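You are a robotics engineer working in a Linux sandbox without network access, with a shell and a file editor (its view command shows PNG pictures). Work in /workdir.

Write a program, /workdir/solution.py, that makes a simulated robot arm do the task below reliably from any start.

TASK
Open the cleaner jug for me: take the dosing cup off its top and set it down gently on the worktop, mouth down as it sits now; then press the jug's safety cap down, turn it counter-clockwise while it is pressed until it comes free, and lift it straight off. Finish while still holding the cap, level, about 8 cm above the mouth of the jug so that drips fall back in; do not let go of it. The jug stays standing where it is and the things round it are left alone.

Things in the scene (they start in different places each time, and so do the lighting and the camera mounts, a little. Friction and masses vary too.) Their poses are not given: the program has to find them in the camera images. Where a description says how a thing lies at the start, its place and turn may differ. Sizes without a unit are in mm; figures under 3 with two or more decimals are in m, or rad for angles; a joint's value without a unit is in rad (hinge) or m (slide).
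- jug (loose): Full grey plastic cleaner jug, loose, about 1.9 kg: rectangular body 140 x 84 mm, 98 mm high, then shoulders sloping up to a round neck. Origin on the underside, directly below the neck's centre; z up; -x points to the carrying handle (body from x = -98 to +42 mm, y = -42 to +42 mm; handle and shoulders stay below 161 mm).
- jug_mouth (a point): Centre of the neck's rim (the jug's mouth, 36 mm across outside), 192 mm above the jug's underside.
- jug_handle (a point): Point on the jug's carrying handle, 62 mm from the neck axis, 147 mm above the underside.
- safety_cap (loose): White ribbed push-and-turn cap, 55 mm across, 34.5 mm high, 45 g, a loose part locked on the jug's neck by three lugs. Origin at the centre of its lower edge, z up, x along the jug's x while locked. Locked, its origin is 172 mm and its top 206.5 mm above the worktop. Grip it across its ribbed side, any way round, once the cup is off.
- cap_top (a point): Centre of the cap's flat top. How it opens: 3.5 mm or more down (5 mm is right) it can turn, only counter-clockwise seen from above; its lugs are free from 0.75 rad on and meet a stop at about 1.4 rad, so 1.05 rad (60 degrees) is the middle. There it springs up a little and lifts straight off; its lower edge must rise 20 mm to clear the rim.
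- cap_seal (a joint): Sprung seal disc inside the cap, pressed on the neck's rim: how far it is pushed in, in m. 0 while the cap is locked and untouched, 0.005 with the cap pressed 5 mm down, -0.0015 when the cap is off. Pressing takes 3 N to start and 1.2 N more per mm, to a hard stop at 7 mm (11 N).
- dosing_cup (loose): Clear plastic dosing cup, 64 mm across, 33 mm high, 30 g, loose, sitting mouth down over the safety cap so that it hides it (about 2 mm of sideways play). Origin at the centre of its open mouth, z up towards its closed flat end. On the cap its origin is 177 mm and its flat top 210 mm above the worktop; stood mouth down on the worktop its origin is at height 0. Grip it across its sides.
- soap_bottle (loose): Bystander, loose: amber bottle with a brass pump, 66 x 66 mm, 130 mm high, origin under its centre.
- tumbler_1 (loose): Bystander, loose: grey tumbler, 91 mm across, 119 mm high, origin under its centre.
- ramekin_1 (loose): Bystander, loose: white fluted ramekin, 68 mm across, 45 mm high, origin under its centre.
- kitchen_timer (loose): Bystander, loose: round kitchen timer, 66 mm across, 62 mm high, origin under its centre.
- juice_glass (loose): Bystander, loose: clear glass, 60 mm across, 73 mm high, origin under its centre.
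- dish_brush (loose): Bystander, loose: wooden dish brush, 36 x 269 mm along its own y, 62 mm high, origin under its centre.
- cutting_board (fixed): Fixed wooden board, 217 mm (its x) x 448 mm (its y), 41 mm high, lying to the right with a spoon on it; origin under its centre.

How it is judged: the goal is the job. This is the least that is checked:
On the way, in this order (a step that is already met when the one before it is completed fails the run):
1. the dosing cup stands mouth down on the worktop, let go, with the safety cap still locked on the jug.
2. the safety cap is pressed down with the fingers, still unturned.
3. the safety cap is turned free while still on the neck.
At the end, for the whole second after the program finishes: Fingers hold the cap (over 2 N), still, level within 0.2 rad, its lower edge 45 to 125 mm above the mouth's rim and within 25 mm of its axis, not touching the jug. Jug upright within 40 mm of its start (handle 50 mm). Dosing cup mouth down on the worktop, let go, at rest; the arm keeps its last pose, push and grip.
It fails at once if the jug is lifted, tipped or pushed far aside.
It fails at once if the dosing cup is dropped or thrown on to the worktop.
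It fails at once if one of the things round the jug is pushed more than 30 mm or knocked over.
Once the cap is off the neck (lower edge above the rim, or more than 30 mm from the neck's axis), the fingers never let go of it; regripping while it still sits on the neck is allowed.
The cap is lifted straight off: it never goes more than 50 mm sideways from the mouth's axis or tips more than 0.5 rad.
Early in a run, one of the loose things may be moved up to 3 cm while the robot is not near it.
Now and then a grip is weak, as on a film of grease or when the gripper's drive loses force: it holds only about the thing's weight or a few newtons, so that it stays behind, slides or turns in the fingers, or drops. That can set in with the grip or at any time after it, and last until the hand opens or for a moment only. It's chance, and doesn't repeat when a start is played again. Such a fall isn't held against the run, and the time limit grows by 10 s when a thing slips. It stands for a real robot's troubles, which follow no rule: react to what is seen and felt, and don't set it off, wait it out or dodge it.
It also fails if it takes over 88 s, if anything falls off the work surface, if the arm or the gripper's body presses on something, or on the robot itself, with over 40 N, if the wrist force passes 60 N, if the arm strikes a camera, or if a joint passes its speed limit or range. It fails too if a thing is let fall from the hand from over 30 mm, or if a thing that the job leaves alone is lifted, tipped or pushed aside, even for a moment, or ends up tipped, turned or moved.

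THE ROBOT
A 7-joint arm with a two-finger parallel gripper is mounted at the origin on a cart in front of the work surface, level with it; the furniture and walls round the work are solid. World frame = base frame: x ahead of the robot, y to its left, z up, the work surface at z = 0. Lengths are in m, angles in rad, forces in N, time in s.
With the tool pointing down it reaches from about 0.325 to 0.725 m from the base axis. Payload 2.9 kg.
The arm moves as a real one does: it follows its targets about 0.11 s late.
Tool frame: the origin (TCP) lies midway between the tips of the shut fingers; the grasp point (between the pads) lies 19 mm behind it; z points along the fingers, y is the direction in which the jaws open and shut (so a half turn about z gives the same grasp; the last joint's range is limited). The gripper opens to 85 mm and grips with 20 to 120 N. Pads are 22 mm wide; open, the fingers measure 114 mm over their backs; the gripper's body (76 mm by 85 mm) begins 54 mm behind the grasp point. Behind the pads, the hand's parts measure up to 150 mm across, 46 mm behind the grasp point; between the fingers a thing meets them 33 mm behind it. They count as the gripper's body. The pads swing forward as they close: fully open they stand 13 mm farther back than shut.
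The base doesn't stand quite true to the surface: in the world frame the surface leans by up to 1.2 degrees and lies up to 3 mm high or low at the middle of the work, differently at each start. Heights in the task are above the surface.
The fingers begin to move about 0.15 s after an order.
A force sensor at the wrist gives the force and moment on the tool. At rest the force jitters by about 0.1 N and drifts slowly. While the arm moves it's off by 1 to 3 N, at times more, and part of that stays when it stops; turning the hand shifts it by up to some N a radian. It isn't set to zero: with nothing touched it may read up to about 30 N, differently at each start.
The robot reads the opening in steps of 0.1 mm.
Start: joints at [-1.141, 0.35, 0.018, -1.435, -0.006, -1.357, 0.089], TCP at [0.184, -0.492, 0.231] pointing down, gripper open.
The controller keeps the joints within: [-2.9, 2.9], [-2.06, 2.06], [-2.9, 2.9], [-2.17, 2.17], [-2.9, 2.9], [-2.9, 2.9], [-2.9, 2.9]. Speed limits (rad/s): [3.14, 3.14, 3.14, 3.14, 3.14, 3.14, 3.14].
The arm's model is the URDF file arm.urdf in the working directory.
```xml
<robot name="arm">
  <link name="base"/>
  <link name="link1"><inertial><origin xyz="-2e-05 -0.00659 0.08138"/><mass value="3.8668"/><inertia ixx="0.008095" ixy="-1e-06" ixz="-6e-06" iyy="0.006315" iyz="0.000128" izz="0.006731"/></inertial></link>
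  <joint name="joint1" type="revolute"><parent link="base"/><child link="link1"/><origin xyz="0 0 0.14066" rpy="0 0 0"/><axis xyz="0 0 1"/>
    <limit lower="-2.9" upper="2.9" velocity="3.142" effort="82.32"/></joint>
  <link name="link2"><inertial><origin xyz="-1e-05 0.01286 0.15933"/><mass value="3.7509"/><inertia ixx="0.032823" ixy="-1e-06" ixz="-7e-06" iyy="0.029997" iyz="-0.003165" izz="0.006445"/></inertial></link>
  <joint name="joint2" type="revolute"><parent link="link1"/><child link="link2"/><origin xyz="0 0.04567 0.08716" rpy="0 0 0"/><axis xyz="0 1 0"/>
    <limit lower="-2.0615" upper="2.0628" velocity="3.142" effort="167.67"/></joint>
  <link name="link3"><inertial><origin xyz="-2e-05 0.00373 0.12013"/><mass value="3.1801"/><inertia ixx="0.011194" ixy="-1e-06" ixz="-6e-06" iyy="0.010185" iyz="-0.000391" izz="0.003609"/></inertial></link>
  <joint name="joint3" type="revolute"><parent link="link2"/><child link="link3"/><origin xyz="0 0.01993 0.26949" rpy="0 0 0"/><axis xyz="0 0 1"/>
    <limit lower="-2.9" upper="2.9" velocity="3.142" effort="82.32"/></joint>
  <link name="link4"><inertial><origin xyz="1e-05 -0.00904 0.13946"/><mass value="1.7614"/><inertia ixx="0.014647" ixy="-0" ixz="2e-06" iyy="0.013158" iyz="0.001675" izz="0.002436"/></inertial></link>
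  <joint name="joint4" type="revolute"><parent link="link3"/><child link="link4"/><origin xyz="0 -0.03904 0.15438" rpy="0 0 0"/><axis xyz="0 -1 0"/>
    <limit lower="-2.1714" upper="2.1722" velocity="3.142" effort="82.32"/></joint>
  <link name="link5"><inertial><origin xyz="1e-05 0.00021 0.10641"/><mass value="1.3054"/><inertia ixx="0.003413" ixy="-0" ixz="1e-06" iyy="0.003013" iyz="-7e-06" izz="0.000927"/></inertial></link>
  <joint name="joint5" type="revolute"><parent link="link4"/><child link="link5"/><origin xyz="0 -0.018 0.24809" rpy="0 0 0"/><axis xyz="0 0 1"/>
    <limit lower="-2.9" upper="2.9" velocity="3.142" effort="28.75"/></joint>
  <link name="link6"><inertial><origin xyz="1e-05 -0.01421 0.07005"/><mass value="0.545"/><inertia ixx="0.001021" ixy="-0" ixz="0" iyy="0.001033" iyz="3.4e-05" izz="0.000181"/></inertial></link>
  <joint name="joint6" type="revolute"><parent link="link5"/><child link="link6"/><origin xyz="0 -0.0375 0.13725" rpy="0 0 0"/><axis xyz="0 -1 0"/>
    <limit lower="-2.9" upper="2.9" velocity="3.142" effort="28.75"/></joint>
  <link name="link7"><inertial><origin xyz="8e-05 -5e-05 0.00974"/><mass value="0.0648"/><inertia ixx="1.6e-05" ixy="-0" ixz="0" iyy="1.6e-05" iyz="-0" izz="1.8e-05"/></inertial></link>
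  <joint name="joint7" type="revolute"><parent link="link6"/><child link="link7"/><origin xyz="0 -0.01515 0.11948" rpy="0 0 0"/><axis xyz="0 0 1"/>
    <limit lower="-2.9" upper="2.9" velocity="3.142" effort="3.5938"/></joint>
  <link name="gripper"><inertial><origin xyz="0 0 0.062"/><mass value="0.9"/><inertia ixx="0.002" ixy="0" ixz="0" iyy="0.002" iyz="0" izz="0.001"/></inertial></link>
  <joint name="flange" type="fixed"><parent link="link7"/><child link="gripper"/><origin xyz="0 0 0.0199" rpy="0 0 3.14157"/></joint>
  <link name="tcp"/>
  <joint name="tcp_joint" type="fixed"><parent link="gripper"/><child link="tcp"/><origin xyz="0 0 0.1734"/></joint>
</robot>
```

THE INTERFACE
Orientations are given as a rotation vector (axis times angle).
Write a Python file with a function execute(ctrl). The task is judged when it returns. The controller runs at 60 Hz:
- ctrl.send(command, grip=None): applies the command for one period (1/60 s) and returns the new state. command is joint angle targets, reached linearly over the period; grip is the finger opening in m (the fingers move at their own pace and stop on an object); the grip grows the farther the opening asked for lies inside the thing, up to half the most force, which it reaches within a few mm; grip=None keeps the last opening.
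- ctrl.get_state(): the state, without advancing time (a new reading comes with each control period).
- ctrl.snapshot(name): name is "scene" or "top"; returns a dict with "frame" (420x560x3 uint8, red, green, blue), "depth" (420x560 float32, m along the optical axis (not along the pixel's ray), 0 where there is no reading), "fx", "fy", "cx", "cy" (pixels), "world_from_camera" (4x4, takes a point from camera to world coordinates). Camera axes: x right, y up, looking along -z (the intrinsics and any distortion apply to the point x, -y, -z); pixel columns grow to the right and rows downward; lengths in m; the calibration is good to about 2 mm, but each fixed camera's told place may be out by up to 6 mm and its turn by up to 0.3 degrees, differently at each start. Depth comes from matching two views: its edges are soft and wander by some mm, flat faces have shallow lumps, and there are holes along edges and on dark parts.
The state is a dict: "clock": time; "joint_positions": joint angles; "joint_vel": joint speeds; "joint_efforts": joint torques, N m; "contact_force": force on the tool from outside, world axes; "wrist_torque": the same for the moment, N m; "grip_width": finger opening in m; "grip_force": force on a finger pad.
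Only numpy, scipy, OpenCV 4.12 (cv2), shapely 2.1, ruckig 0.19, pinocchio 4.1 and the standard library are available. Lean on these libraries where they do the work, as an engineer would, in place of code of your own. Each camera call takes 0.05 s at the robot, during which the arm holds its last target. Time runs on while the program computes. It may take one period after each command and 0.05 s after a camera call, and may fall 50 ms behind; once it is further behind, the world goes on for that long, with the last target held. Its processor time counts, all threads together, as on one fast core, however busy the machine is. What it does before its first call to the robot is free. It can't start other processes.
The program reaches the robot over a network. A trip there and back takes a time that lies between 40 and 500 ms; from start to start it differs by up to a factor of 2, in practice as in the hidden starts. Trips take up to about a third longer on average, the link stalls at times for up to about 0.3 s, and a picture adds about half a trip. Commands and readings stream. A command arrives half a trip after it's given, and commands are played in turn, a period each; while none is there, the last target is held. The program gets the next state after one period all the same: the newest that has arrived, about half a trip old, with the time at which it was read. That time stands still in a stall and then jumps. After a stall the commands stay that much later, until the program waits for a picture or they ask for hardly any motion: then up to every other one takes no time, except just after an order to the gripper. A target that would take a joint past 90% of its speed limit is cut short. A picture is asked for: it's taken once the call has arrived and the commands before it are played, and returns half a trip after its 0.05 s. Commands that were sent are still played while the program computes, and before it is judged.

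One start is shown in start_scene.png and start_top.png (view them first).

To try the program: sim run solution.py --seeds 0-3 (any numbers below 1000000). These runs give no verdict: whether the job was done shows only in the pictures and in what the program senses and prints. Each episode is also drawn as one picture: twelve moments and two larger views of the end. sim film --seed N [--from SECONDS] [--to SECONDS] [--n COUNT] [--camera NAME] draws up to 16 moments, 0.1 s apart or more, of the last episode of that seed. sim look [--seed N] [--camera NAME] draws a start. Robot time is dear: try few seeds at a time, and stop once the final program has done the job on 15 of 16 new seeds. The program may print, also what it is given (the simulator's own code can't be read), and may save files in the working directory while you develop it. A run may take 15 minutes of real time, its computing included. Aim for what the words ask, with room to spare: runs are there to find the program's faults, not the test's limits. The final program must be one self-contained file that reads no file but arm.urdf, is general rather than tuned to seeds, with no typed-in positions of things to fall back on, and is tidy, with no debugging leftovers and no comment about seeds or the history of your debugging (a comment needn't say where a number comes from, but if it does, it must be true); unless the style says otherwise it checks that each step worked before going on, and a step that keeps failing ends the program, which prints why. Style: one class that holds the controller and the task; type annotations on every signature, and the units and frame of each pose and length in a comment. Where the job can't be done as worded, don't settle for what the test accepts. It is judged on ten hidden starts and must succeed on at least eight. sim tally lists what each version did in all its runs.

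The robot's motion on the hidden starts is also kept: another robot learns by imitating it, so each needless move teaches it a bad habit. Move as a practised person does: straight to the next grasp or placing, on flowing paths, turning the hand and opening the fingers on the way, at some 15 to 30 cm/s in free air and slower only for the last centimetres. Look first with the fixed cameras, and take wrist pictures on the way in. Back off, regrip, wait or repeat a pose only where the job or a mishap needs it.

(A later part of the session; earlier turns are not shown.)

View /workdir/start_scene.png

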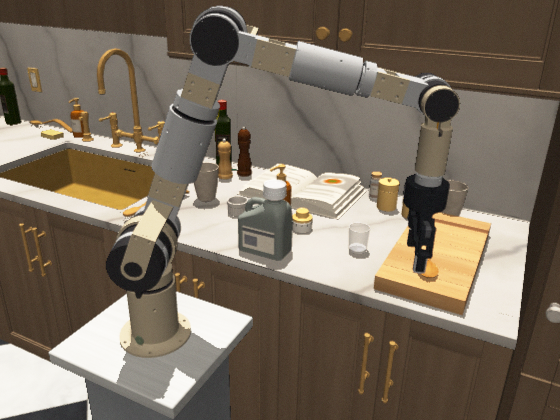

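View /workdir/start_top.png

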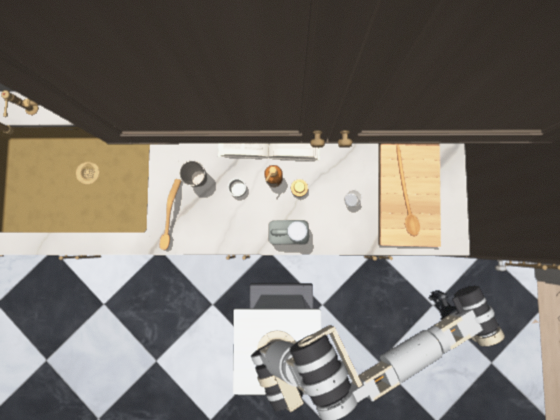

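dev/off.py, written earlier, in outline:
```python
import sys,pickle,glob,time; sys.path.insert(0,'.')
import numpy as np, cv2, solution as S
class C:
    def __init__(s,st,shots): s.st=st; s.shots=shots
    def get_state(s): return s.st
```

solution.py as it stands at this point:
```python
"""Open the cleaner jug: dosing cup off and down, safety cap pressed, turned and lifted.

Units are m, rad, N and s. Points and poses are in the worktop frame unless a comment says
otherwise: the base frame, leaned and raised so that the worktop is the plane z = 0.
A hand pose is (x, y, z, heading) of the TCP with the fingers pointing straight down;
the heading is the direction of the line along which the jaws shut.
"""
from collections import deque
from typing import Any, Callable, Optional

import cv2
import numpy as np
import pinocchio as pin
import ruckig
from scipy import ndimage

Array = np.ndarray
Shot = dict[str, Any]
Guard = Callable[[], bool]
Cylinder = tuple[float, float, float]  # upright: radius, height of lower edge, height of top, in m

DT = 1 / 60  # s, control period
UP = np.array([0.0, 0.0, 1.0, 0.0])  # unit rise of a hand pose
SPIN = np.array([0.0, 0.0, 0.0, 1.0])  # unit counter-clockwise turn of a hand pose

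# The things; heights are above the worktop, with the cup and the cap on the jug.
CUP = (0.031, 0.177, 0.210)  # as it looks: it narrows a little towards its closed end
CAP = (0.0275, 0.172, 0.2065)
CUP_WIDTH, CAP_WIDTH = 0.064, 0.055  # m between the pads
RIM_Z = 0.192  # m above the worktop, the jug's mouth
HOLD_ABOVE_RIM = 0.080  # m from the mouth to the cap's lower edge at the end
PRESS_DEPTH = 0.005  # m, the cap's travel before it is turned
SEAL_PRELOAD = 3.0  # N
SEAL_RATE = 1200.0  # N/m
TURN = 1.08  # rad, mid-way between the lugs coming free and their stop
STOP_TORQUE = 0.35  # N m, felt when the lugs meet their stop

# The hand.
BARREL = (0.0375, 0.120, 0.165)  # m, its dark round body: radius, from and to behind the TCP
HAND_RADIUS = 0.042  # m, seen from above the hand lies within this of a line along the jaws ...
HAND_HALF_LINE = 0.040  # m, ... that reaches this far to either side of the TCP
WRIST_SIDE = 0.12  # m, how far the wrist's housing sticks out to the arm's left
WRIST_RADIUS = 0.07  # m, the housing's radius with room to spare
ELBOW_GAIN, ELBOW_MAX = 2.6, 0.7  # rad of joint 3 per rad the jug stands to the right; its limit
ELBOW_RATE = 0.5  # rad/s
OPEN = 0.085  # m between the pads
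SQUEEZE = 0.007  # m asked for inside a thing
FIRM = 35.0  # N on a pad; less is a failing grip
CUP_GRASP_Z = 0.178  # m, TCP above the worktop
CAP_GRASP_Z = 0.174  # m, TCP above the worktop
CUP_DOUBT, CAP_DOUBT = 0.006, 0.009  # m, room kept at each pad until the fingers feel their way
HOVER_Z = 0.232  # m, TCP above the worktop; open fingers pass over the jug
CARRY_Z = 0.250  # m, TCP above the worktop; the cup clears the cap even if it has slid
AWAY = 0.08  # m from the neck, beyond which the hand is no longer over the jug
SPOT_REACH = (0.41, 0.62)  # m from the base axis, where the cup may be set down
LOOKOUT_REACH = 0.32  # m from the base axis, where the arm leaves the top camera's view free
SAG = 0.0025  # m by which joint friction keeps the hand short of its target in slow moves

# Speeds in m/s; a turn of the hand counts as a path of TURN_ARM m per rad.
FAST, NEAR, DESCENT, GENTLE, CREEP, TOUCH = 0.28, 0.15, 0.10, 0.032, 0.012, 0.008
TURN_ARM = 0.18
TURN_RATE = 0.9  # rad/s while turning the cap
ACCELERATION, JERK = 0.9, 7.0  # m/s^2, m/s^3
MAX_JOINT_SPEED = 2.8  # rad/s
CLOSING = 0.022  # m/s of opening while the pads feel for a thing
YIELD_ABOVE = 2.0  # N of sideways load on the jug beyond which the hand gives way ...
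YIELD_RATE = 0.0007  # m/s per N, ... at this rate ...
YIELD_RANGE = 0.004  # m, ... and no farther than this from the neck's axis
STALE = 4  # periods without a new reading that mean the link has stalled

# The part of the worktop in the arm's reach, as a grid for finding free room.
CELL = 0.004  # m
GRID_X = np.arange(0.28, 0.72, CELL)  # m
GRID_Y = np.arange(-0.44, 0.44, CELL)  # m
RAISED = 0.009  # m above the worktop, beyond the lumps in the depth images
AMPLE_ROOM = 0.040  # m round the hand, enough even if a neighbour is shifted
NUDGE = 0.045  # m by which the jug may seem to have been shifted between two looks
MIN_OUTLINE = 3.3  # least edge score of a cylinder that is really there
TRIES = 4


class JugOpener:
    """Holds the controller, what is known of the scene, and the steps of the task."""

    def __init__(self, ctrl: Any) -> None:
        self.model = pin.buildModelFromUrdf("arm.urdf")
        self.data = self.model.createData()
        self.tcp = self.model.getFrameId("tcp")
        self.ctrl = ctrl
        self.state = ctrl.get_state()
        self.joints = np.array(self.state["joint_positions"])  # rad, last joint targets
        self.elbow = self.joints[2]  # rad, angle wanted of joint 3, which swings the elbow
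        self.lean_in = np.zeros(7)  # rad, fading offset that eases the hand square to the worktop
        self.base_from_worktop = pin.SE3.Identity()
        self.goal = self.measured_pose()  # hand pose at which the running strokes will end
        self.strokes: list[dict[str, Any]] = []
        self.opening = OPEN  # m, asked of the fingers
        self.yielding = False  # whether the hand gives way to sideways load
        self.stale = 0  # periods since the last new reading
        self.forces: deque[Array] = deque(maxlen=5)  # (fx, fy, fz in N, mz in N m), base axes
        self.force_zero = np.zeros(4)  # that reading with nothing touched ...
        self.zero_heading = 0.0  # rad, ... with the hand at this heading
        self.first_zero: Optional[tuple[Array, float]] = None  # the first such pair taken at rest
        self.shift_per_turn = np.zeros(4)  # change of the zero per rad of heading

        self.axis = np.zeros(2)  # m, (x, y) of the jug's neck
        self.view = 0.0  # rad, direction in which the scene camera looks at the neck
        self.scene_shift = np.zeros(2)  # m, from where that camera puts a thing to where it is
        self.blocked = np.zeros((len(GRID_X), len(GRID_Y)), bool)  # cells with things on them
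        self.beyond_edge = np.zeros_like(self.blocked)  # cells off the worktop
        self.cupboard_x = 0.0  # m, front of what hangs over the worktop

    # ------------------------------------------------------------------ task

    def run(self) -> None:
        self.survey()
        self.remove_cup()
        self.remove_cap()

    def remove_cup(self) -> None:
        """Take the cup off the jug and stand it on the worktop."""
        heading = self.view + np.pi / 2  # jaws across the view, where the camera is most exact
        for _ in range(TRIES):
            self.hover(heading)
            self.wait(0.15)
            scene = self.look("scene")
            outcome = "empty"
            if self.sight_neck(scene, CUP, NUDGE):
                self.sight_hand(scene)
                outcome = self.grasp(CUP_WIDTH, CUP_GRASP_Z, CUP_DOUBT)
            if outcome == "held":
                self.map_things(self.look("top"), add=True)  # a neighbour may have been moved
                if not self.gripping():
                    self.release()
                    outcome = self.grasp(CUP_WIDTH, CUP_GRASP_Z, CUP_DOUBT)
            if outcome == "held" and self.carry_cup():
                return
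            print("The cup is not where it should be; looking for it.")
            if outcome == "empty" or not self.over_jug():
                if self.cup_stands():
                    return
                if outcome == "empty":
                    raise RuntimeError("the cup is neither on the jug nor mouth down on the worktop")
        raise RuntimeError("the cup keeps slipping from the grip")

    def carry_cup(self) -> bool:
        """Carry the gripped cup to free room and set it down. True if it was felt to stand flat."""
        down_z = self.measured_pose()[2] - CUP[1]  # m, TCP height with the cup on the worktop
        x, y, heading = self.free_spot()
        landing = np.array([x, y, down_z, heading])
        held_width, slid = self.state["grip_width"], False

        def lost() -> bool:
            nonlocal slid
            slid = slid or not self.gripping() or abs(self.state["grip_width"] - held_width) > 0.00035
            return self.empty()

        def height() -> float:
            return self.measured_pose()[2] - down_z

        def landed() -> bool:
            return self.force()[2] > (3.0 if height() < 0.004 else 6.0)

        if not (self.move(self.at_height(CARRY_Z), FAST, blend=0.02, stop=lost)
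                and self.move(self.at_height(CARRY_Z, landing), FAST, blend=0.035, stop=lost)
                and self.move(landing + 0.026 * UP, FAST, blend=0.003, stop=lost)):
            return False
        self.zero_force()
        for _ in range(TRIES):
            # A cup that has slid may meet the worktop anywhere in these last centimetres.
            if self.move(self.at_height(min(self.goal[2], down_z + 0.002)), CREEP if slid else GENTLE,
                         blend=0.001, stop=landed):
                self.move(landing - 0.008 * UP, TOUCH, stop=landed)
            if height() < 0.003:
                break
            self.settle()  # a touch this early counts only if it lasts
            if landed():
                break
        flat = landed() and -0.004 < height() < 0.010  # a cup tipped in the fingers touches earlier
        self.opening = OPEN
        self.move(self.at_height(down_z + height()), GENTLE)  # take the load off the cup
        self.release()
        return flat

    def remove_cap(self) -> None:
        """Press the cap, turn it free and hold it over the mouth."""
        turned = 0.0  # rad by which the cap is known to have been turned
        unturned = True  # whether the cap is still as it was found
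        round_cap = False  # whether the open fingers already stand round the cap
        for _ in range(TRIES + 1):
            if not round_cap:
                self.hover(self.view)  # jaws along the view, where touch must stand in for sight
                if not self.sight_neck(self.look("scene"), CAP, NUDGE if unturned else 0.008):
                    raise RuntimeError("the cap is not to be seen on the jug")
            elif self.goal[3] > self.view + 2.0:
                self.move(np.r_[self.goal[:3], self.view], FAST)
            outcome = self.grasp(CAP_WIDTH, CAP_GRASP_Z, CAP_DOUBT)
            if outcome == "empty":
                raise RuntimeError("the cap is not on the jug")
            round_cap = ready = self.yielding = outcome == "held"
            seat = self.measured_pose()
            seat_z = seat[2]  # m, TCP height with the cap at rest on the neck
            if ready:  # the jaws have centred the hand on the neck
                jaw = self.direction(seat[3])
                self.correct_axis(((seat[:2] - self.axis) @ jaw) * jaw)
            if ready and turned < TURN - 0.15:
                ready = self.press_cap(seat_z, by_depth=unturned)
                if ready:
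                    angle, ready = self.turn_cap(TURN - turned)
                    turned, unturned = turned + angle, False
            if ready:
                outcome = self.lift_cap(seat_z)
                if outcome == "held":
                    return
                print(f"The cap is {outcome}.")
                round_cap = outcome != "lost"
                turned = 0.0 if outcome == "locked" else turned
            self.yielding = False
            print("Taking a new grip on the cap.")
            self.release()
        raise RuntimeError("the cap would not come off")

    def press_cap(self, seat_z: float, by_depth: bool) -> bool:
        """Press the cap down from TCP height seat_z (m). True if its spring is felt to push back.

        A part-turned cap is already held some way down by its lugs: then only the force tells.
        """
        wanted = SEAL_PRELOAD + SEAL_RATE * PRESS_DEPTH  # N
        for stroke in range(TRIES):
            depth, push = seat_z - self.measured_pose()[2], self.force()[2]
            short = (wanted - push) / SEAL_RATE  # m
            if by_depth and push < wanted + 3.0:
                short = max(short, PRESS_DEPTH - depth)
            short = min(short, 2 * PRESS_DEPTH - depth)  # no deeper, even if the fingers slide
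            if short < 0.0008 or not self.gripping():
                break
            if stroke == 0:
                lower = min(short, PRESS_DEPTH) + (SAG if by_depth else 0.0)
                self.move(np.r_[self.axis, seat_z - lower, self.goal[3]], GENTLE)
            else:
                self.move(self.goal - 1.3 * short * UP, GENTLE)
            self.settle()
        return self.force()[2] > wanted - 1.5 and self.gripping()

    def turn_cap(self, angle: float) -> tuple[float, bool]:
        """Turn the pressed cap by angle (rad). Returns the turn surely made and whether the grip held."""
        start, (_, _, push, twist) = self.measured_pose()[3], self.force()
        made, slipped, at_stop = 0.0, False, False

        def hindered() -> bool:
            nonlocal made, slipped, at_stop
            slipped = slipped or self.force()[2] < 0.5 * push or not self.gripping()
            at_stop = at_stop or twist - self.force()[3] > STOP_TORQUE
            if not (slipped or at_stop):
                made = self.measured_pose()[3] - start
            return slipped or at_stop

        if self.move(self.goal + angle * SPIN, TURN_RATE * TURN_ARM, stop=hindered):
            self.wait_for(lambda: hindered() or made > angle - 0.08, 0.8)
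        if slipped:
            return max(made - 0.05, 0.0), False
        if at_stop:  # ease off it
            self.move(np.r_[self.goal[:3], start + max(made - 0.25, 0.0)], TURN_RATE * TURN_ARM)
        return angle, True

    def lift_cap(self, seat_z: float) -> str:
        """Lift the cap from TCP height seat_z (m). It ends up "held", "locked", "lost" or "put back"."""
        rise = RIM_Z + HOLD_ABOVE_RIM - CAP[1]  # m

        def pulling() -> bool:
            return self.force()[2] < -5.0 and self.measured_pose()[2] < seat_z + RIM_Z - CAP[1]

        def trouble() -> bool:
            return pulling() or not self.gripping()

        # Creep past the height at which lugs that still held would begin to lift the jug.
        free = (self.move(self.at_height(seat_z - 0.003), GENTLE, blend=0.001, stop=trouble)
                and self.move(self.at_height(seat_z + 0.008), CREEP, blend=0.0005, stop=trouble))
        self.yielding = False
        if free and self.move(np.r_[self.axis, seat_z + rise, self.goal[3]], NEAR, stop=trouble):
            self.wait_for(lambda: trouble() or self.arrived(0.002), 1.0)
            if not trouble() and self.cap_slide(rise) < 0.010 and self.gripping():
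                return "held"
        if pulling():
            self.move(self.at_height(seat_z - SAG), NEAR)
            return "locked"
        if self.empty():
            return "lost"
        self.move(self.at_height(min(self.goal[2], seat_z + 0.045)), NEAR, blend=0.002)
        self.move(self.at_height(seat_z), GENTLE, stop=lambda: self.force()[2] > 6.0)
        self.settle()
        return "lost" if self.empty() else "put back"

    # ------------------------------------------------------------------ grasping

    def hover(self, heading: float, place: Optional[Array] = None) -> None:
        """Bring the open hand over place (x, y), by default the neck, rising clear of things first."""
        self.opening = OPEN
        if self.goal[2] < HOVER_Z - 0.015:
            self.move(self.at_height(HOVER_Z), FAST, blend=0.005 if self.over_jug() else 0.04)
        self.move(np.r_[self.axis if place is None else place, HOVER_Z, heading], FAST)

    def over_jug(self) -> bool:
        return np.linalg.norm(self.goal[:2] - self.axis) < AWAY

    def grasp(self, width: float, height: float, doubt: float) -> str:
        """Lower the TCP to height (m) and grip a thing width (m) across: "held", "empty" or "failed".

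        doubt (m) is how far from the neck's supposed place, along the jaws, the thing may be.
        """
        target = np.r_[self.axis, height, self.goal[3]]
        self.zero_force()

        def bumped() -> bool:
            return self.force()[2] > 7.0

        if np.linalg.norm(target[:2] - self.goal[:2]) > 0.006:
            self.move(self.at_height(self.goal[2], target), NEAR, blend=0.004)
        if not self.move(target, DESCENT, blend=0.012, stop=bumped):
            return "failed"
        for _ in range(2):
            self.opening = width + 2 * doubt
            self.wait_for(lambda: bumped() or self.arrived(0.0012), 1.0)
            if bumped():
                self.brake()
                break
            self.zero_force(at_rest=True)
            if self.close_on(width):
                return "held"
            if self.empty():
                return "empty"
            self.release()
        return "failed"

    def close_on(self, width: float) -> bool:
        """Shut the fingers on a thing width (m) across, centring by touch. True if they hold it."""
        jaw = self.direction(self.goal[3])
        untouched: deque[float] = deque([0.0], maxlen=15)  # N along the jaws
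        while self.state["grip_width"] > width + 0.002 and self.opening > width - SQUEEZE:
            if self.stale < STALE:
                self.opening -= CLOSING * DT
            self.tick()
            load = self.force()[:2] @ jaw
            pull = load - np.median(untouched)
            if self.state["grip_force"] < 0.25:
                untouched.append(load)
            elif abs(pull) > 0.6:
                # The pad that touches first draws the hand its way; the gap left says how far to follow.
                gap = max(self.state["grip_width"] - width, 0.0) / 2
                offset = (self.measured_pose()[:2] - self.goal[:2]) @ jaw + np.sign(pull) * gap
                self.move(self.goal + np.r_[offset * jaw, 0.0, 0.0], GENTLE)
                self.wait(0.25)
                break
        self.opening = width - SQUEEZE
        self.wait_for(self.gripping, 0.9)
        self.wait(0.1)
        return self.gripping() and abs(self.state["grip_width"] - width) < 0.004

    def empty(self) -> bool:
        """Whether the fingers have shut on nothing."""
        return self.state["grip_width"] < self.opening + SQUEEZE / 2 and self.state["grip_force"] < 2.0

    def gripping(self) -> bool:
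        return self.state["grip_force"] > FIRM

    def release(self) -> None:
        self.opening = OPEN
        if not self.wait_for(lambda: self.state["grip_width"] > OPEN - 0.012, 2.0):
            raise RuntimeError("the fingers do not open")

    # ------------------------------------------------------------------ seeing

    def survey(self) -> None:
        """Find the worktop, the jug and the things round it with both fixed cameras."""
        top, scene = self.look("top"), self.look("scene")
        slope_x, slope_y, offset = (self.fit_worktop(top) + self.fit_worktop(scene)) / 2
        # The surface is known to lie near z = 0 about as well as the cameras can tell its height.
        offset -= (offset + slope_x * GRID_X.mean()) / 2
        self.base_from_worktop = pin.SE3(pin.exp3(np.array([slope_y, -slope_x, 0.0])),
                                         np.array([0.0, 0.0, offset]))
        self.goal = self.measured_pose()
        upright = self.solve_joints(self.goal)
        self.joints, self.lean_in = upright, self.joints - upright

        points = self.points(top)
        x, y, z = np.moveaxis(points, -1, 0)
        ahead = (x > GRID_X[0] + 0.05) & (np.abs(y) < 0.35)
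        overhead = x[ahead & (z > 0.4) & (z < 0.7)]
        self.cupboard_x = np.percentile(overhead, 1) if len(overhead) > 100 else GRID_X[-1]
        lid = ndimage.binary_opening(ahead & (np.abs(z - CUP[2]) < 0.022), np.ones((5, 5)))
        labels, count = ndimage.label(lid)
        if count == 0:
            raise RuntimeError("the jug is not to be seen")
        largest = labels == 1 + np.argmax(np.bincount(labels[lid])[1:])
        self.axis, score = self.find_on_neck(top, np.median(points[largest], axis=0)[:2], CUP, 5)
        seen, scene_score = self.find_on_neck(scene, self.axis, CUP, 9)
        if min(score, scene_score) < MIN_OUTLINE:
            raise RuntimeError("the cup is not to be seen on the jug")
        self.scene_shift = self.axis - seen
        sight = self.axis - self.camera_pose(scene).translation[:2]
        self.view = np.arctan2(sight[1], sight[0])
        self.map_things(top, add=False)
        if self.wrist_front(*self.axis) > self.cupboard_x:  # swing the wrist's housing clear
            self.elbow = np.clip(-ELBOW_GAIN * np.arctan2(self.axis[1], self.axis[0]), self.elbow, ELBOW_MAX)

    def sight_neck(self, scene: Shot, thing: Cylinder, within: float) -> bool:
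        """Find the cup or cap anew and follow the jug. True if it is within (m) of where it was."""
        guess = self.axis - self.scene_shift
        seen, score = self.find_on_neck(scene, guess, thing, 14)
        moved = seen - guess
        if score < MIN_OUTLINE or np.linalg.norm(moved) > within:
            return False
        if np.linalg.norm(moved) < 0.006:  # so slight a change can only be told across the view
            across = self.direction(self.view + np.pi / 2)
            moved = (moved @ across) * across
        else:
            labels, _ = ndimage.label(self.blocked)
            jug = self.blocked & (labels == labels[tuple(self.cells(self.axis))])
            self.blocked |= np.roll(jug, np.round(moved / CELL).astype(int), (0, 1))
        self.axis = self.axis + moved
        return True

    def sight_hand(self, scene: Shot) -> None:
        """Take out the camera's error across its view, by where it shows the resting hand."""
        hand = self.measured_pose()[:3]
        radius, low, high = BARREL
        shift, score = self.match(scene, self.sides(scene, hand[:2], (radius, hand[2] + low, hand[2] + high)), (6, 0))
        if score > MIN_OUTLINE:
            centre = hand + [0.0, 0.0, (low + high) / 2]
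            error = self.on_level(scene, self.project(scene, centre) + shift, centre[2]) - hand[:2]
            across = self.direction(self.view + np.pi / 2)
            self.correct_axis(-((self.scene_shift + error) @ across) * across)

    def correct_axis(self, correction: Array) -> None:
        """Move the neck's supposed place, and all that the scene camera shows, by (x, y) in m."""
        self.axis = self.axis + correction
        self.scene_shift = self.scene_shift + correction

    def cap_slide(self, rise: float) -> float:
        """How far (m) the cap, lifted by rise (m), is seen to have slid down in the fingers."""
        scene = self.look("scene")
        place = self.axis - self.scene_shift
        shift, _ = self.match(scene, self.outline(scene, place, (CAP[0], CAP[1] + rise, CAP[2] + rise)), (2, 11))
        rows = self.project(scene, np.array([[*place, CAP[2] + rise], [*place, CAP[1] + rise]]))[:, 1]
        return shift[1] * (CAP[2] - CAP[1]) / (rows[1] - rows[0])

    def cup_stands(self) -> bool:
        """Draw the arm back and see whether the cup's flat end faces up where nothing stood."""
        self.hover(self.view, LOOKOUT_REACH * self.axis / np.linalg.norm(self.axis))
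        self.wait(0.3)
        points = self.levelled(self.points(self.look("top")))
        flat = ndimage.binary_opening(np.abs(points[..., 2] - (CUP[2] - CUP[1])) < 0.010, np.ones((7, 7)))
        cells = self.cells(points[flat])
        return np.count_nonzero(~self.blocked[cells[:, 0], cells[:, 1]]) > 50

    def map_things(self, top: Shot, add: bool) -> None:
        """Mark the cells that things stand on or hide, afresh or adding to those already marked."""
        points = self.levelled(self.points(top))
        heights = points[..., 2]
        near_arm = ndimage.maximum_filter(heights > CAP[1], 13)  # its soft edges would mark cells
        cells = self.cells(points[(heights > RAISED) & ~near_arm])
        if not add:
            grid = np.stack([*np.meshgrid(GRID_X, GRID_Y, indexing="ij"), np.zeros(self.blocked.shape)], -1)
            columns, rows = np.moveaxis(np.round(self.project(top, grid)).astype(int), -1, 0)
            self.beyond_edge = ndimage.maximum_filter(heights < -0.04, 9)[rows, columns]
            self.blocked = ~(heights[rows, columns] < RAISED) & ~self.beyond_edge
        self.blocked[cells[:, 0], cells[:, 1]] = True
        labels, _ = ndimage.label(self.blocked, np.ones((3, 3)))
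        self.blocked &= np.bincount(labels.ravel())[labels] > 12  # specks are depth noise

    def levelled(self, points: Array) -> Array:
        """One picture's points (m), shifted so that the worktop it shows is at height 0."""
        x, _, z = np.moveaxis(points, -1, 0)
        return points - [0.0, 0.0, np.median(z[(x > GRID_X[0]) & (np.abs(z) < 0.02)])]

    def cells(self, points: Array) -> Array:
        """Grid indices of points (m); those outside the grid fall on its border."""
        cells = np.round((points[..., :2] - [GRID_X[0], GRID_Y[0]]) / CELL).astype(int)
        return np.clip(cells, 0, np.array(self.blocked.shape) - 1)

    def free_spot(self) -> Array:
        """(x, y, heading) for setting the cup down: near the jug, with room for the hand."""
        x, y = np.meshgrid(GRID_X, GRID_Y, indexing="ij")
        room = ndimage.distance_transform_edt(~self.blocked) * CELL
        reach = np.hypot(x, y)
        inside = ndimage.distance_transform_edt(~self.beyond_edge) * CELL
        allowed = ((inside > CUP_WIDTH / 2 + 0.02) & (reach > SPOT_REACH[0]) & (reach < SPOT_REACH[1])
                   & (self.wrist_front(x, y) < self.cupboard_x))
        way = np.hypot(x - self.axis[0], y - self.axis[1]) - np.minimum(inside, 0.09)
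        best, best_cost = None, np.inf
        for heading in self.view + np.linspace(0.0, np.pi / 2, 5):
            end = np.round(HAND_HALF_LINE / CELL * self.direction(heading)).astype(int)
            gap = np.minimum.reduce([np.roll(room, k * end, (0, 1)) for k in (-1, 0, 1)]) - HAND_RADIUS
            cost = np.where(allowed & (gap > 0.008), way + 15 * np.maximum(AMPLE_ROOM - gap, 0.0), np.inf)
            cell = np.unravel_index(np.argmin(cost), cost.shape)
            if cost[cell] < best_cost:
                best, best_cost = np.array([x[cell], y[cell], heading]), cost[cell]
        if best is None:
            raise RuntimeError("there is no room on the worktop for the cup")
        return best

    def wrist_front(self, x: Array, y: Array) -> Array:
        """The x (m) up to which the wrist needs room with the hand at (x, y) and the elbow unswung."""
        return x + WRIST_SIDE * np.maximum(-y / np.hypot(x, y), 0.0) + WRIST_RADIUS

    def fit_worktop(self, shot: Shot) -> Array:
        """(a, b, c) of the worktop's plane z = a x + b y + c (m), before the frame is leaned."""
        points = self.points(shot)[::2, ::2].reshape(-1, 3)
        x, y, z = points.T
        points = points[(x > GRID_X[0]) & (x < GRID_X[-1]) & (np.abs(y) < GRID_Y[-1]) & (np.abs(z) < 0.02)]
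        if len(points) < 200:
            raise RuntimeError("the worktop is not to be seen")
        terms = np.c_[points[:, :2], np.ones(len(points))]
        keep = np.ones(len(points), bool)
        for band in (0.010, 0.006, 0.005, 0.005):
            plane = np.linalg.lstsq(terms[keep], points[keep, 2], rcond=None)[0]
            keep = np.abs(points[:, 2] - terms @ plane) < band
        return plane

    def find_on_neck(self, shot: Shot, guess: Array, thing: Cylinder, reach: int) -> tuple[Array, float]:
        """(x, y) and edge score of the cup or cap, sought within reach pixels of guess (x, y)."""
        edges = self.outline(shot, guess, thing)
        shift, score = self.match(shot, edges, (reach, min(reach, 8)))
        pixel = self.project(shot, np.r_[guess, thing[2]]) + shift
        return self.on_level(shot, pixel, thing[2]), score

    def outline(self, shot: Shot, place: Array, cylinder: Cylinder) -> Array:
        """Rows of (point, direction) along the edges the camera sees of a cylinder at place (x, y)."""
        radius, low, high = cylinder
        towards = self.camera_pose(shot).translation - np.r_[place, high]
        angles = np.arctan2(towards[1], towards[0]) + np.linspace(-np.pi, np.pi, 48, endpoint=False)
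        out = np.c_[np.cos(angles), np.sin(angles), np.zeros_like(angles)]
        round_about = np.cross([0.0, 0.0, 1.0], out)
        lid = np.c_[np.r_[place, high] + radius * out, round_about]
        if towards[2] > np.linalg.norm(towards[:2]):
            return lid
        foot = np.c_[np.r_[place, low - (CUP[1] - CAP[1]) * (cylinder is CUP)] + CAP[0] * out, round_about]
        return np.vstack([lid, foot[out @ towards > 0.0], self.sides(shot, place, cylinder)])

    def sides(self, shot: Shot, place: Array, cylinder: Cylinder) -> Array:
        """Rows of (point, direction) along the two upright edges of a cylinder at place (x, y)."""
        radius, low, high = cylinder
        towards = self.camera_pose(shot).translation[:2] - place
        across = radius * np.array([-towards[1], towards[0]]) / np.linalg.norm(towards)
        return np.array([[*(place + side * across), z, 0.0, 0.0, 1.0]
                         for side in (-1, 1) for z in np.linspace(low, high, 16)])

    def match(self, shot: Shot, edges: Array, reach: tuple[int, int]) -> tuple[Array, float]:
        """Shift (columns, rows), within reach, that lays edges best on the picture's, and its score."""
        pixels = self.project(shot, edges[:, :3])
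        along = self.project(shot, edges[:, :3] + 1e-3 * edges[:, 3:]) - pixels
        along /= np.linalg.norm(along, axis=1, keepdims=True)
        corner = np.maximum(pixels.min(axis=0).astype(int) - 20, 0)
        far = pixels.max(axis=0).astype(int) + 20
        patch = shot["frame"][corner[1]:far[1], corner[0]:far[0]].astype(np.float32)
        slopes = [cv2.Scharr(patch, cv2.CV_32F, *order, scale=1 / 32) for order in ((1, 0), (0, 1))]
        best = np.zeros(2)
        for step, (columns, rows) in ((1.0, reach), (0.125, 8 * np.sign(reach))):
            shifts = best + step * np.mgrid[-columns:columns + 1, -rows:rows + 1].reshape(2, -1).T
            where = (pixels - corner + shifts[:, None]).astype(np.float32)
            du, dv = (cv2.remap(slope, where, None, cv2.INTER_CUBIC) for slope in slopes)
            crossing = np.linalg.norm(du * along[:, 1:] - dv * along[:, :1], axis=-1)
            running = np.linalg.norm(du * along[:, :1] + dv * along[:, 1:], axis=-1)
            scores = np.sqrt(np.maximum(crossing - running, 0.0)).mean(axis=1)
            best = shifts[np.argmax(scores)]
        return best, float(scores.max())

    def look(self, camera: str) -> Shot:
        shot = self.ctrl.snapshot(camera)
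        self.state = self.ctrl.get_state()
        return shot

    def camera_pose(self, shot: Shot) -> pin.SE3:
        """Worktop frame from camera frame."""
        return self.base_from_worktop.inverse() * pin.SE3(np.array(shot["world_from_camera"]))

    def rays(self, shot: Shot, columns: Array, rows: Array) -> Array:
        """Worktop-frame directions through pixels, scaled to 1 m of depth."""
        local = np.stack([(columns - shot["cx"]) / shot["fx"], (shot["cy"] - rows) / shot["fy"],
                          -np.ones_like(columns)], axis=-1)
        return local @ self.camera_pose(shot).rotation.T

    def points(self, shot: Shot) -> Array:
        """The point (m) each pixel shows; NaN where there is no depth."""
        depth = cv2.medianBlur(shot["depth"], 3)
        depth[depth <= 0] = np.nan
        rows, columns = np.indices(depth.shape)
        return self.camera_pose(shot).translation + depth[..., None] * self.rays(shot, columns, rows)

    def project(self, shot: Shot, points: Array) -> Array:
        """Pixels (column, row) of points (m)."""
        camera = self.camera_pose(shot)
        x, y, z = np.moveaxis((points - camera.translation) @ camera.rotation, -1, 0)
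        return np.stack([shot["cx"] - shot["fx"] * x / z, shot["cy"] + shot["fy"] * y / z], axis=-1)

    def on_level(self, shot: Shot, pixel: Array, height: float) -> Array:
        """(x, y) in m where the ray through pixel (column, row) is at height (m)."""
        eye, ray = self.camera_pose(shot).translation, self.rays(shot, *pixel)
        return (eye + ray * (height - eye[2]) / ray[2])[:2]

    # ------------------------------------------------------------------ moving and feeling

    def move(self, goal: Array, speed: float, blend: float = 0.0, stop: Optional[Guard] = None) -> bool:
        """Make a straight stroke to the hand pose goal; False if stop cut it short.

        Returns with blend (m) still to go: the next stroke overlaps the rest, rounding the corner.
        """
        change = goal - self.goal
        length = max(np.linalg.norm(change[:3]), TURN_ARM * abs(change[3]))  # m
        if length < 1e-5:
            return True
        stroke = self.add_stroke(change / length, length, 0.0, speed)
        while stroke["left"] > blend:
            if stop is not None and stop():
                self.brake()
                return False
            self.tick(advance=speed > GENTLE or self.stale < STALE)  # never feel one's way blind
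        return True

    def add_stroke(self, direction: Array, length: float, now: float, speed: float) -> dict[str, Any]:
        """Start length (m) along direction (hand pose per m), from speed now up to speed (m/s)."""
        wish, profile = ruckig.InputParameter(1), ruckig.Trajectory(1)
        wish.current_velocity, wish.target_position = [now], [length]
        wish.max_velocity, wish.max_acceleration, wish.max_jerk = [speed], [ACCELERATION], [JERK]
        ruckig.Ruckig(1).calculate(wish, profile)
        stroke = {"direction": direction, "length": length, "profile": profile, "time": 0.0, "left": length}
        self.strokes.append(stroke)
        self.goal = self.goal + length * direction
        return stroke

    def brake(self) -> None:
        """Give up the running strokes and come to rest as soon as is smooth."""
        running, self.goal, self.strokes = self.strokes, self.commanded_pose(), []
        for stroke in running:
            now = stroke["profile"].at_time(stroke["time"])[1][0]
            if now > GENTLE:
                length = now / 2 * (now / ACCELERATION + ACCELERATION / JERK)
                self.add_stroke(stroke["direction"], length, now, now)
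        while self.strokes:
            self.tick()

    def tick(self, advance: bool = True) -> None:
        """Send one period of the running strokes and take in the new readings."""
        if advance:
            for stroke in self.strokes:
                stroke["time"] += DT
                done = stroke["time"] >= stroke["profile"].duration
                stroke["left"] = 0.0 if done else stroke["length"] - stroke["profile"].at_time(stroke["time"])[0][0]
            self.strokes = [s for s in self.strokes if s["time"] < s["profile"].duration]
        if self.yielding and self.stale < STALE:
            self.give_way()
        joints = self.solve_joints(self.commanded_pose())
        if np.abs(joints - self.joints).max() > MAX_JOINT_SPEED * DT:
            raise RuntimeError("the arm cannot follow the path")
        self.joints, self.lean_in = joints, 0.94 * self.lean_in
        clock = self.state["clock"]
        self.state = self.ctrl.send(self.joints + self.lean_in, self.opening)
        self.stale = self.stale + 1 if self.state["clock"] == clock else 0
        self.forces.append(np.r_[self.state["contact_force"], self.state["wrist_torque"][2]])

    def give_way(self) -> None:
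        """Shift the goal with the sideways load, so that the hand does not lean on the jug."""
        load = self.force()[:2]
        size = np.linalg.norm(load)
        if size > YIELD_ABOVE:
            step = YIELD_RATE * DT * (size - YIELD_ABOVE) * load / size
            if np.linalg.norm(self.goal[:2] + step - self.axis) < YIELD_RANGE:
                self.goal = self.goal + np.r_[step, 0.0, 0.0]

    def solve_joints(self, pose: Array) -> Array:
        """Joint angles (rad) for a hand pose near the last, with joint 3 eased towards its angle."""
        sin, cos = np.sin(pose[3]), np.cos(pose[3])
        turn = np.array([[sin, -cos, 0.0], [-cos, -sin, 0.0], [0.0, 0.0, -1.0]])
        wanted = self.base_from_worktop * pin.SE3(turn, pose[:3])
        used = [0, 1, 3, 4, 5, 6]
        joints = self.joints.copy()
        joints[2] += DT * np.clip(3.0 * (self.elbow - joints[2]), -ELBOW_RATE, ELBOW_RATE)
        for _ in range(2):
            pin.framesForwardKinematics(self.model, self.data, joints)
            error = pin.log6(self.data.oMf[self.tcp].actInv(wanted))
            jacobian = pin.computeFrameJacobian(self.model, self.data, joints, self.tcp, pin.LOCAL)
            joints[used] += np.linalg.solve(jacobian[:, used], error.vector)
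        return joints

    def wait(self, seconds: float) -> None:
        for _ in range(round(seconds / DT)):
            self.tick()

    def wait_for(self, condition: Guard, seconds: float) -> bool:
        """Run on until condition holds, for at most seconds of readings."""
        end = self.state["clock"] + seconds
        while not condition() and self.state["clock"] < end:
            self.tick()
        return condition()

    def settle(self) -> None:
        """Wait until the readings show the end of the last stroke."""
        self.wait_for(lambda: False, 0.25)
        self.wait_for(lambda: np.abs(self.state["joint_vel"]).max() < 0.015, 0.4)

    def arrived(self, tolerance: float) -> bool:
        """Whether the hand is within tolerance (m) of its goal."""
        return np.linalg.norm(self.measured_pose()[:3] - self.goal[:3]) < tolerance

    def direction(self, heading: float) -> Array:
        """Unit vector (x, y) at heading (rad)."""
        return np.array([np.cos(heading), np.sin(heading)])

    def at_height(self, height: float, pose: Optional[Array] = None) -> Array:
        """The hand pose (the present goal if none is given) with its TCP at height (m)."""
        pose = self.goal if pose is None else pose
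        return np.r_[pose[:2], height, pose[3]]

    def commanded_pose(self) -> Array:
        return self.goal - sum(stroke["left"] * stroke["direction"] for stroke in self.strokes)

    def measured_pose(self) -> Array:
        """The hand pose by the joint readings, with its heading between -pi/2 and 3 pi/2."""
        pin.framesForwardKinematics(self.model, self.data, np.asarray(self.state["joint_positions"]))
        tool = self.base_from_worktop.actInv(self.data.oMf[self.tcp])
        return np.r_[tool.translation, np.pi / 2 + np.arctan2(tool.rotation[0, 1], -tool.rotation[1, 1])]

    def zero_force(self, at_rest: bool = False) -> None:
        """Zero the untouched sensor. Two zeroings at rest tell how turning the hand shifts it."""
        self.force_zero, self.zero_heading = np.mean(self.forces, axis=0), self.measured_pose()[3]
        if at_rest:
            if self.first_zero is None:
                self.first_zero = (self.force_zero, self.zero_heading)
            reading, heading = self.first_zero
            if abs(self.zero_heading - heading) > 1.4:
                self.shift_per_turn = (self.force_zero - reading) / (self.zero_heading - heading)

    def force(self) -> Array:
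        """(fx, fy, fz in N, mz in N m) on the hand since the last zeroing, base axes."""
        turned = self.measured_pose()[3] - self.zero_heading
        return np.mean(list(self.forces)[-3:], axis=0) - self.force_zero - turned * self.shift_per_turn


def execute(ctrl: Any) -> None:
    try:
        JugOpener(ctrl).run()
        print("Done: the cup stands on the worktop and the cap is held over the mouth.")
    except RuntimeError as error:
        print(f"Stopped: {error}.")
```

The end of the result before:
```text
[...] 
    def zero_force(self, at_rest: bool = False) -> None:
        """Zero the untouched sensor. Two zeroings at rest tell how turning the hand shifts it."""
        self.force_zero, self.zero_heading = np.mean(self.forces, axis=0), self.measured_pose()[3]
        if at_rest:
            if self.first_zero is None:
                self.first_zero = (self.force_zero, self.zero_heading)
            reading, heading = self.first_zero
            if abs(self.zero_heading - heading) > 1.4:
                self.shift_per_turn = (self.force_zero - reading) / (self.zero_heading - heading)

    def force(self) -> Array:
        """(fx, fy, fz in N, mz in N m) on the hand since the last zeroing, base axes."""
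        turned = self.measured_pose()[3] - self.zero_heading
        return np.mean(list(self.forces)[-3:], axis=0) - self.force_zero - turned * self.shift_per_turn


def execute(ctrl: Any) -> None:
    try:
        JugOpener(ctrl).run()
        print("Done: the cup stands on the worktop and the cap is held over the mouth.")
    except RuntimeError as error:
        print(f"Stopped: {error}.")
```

```bash
cd /workdir; python3 - <<'E'
s=open('solution.py').read()
def rep(a,b):
    global s
    assert s.count(a)==1,a
    s=s.replace(a,b)
rep('''        if free and self.move(np.r_[self.axis, seat_z + rise, self.goal[3]], NEAR, stop=trouble):
            self.wait_for(lambda: trouble() or self.arrived(0.002), 1.0)
            if not trouble() and self.cap_slide(rise) < 0.010 and self.gripping():
                return "held"
''','''        while free and not trouble():  # goes on if the grip has faltered for a moment only
            if self.move(np.r_[self.axis, seat_z + rise, self.goal[3]], NEAR, stop=trouble):
                self.wait_for(lambda: trouble() or self.arrived(0.002), 1.0)
                if not trouble() and self.cap_slide(rise) < 0.012 and self.gripping():
                    return "held"
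                break
''')
rep('''        shift, _ = self.match(scene, self.outline(scene, place, (CAP[0], CAP[1] + rise, CAP[2] + rise)), (2, 11))
        rows = self.project(scene, np.array([[*place, CAP[2] + rise], [*place, CAP[1] + rise]]))[:, 1]
        return shift[1] * (CAP[2] - CAP[1]) / (rows[1] - rows[0])
''','''        low, high = CAP[1] + rise, CAP[2] + rise  # m
        shift, score = self.match(scene, self.outline(scene, place, (CAP[0], low, high)), (2, 11))
        rows = self.project(scene, np.array([[*place, high], [*place, low]]))[:, 1]
        return shift[1] * (high - low) / (rows[1] - rows[0]) if score > MIN_OUTLINE else 0.0
''')
rep('''        shift, score = self.match(scene, self.sides(scene, hand[:2], (radius, hand[2] + low, hand[2] + high)), (6, 0))
''','''        edges = self.sides(scene, hand[:2], (radius, hand[2] + low, hand[2] + high))
        shift, score = self.match(scene, edges, (6, 0))
''')
rep('''                done = stroke["time"] >= stroke["profile"].duration
                stroke["left"] = 0.0 if done else stroke["length"] - stroke["profile"].at_time(stroke["time"])[0][0]
            self.strokes = [s for s in self.strokes if s["time"] < s["profile"].duration]
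''','''                made = stroke["profile"].at_time(stroke["time"])[0][0]  # m
                stroke["left"] = stroke["length"] - made if stroke["time"] < stroke["profile"].duration else 0.0
            self.strokes = [stroke for stroke in self.strokes if stroke["left"] > 0.0]
''')
rep('''                stroke["time"] += DT
                made = stroke["profile"].at_time(stroke["time"])[0][0]  # m
                stroke["left"] = stroke["length"] - made if stroke["time"] < stroke["profile"].duration else 0.0
''','''                stroke["time"] += DT
                if stroke["time"] < stroke["profile"].duration:
                    stroke["left"] = stroke["length"] - stroke["profile"].at_time(stroke["time"])[0][0]
                else:
                    stroke["left"] = 0.0
''')
rep('''            return lid
        foot = np.c_[np.r_[place, low - (CUP[1] - CAP[1]) * (cylinder is CUP)] + CAP[0] * out, round_about]
''','''            return lid  # all that shows from above
        foot_z = CAP[1] if cylinder is CUP else low  # m; under the clear cup it is the cap's edge that shows
        foot = np.c_[np.r_[place, foot_z] + CAP[0] * out, round_about]
''')
rep('''            seat = self.measured_pose()
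            seat_z = seat[2]  # m, TCP height with the cap at rest on the neck
''','''            seat = self.measured_pose()  # hand pose with the cap at rest on the neck
''')
rep("self.press_cap(seat_z, by_depth=unturned)","self.press_cap(seat[2], by_depth=unturned)")
rep("self.lift_cap(seat_z)\n","self.lift_cap(seat[2])\n")
rep('''    def commanded_pose(self) -> Array:
''','''    def commanded_pose(self) -> Array:
        """The hand pose that the running strokes have reached."""
''')
rep("self.strokes: list[dict[str, Any]] = []","self.strokes: list[dict[str, Any]] = []  # straight moves under way; they add up")
rep('''        down_z = self.measured_pose()[2] - CUP[1]  # m, TCP height with the cup on the worktop
        x, y, heading = self.free_spot()
        landing = np.array([x, y, down_z, heading])
        held_width, slid = self.state["grip_width"], False
''','''        down_z = self.measured_pose()[2] - CUP[1]  # m, TCP height with the cup on the worktop
        x, y, heading = self.free_spot()
        landing = np.array([x, y, down_z, heading])  # hand pose
        held_width = self.state["grip_width"]  # m
        slid = False
''')
rep('''        def height() -> float:
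            return self.measured_pose()[2] - down_z
''','''        def height() -> float:
            return self.measured_pose()[2] - down_z  # m of the cup above the worktop
''')
rep('''        target = np.r_[self.axis, height, self.goal[3]]
''','''        target = np.r_[self.axis, height, self.goal[3]]  # hand pose
''')
rep('''        """(x, y, heading) for setting''','''        """(x, y in m, heading in rad) for setting''')
open('solution.py','w').write(s)
E
awk 'length>110{print FILENAME": "FNR": "length}' solution.py
cat > dev/chk.py <<'E'
import sys; sys.path.insert(0,'dev')
from off import *
for f in sorted(glob.glob('dev/log_*')):
    L,P=pickle.load(open(f,'rb')); fin=[p for p in P if p[0]=='cap_slide']; tops=[p for p in P if p[1]=='top']
    if not fin: continue
    c=C(P[0][3],{'top':P[0][2],'scene':P[1][2]}); j=S.JugOpener(c); j.survey()
    shot=fin[-1][2]; place=j.axis-j.scene_shift; r=[]
    for dz in (0,-.017,-.026): r.append(j.match(shot,j.outline(shot,place,(S.CAP[0],.272+dz,.3065+dz)),(2,3 if dz==0 else 1))[1])
    h0=j.levelled(j.points(tops[0][2]))[...,2]; W=j.levelled(j.points(tops[1][2])); h1=W[...,2]
    m=(h0<.006)&(h1>.02)&~S.ndimage.maximum_filter((h1>.17)|np.isnan(h1)&(h0<-9),17)&(h0>-.01)&(W[...,0]>.38)
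    print(f,np.round(r,2),'new px',m.sum(),W[m].mean(0) if m.sum()>15 else '')
E
python3 dev/chk.py
```

```text
dev/log_015623.pkl [4.44 2.26 1.87] new px 9 
dev/log_018024.pkl [3.95 2.18 1.58] new px 9 
dev/log_019911.pkl [4.4  2.46 2.02] new px 2 
dev/log_022693.pkl [2.88 1.87 1.77] new px 4 
dev/log_036064.pkl [4.47 2.75 2.77] new px 6 
dev/log_147494.pkl [3.89 2.75 1.86] new px 9 
dev/log_253901.pkl [4.32 2.71 2.57] new px 17 [ 0.6062 -0.1099  0.0251]
dev/log_346165.pkl [3.85 3.09 3.05] new px 1 
dev/log_367116.pkl [4.6  2.63 1.69] new px 2 
dev/log_433142.pkl [4.87 2.67 1.64] new px 8 
dev/log_503924.pkl [3.25 2.97 2.71] new px 10 
dev/log_518985.pkl [4.6  2.43 1.81] new px 3 
dev/log_588530.pkl [4.85 2.67 2.12] new px 11 
dev/log_708133.pkl [4.45 2.25 3.16] new px 3 
dev/log_736525.pkl [3.68 2.3  2.4 ] new px 11 
dev/log_739910.pkl [3.13 2.46 2.25] new px 9 
dev/log_856353.pkl [4.45 2.29 2.21] new px 1 
dev/log_953600.pkl [4.81 2.23 2.21] new px 11
```

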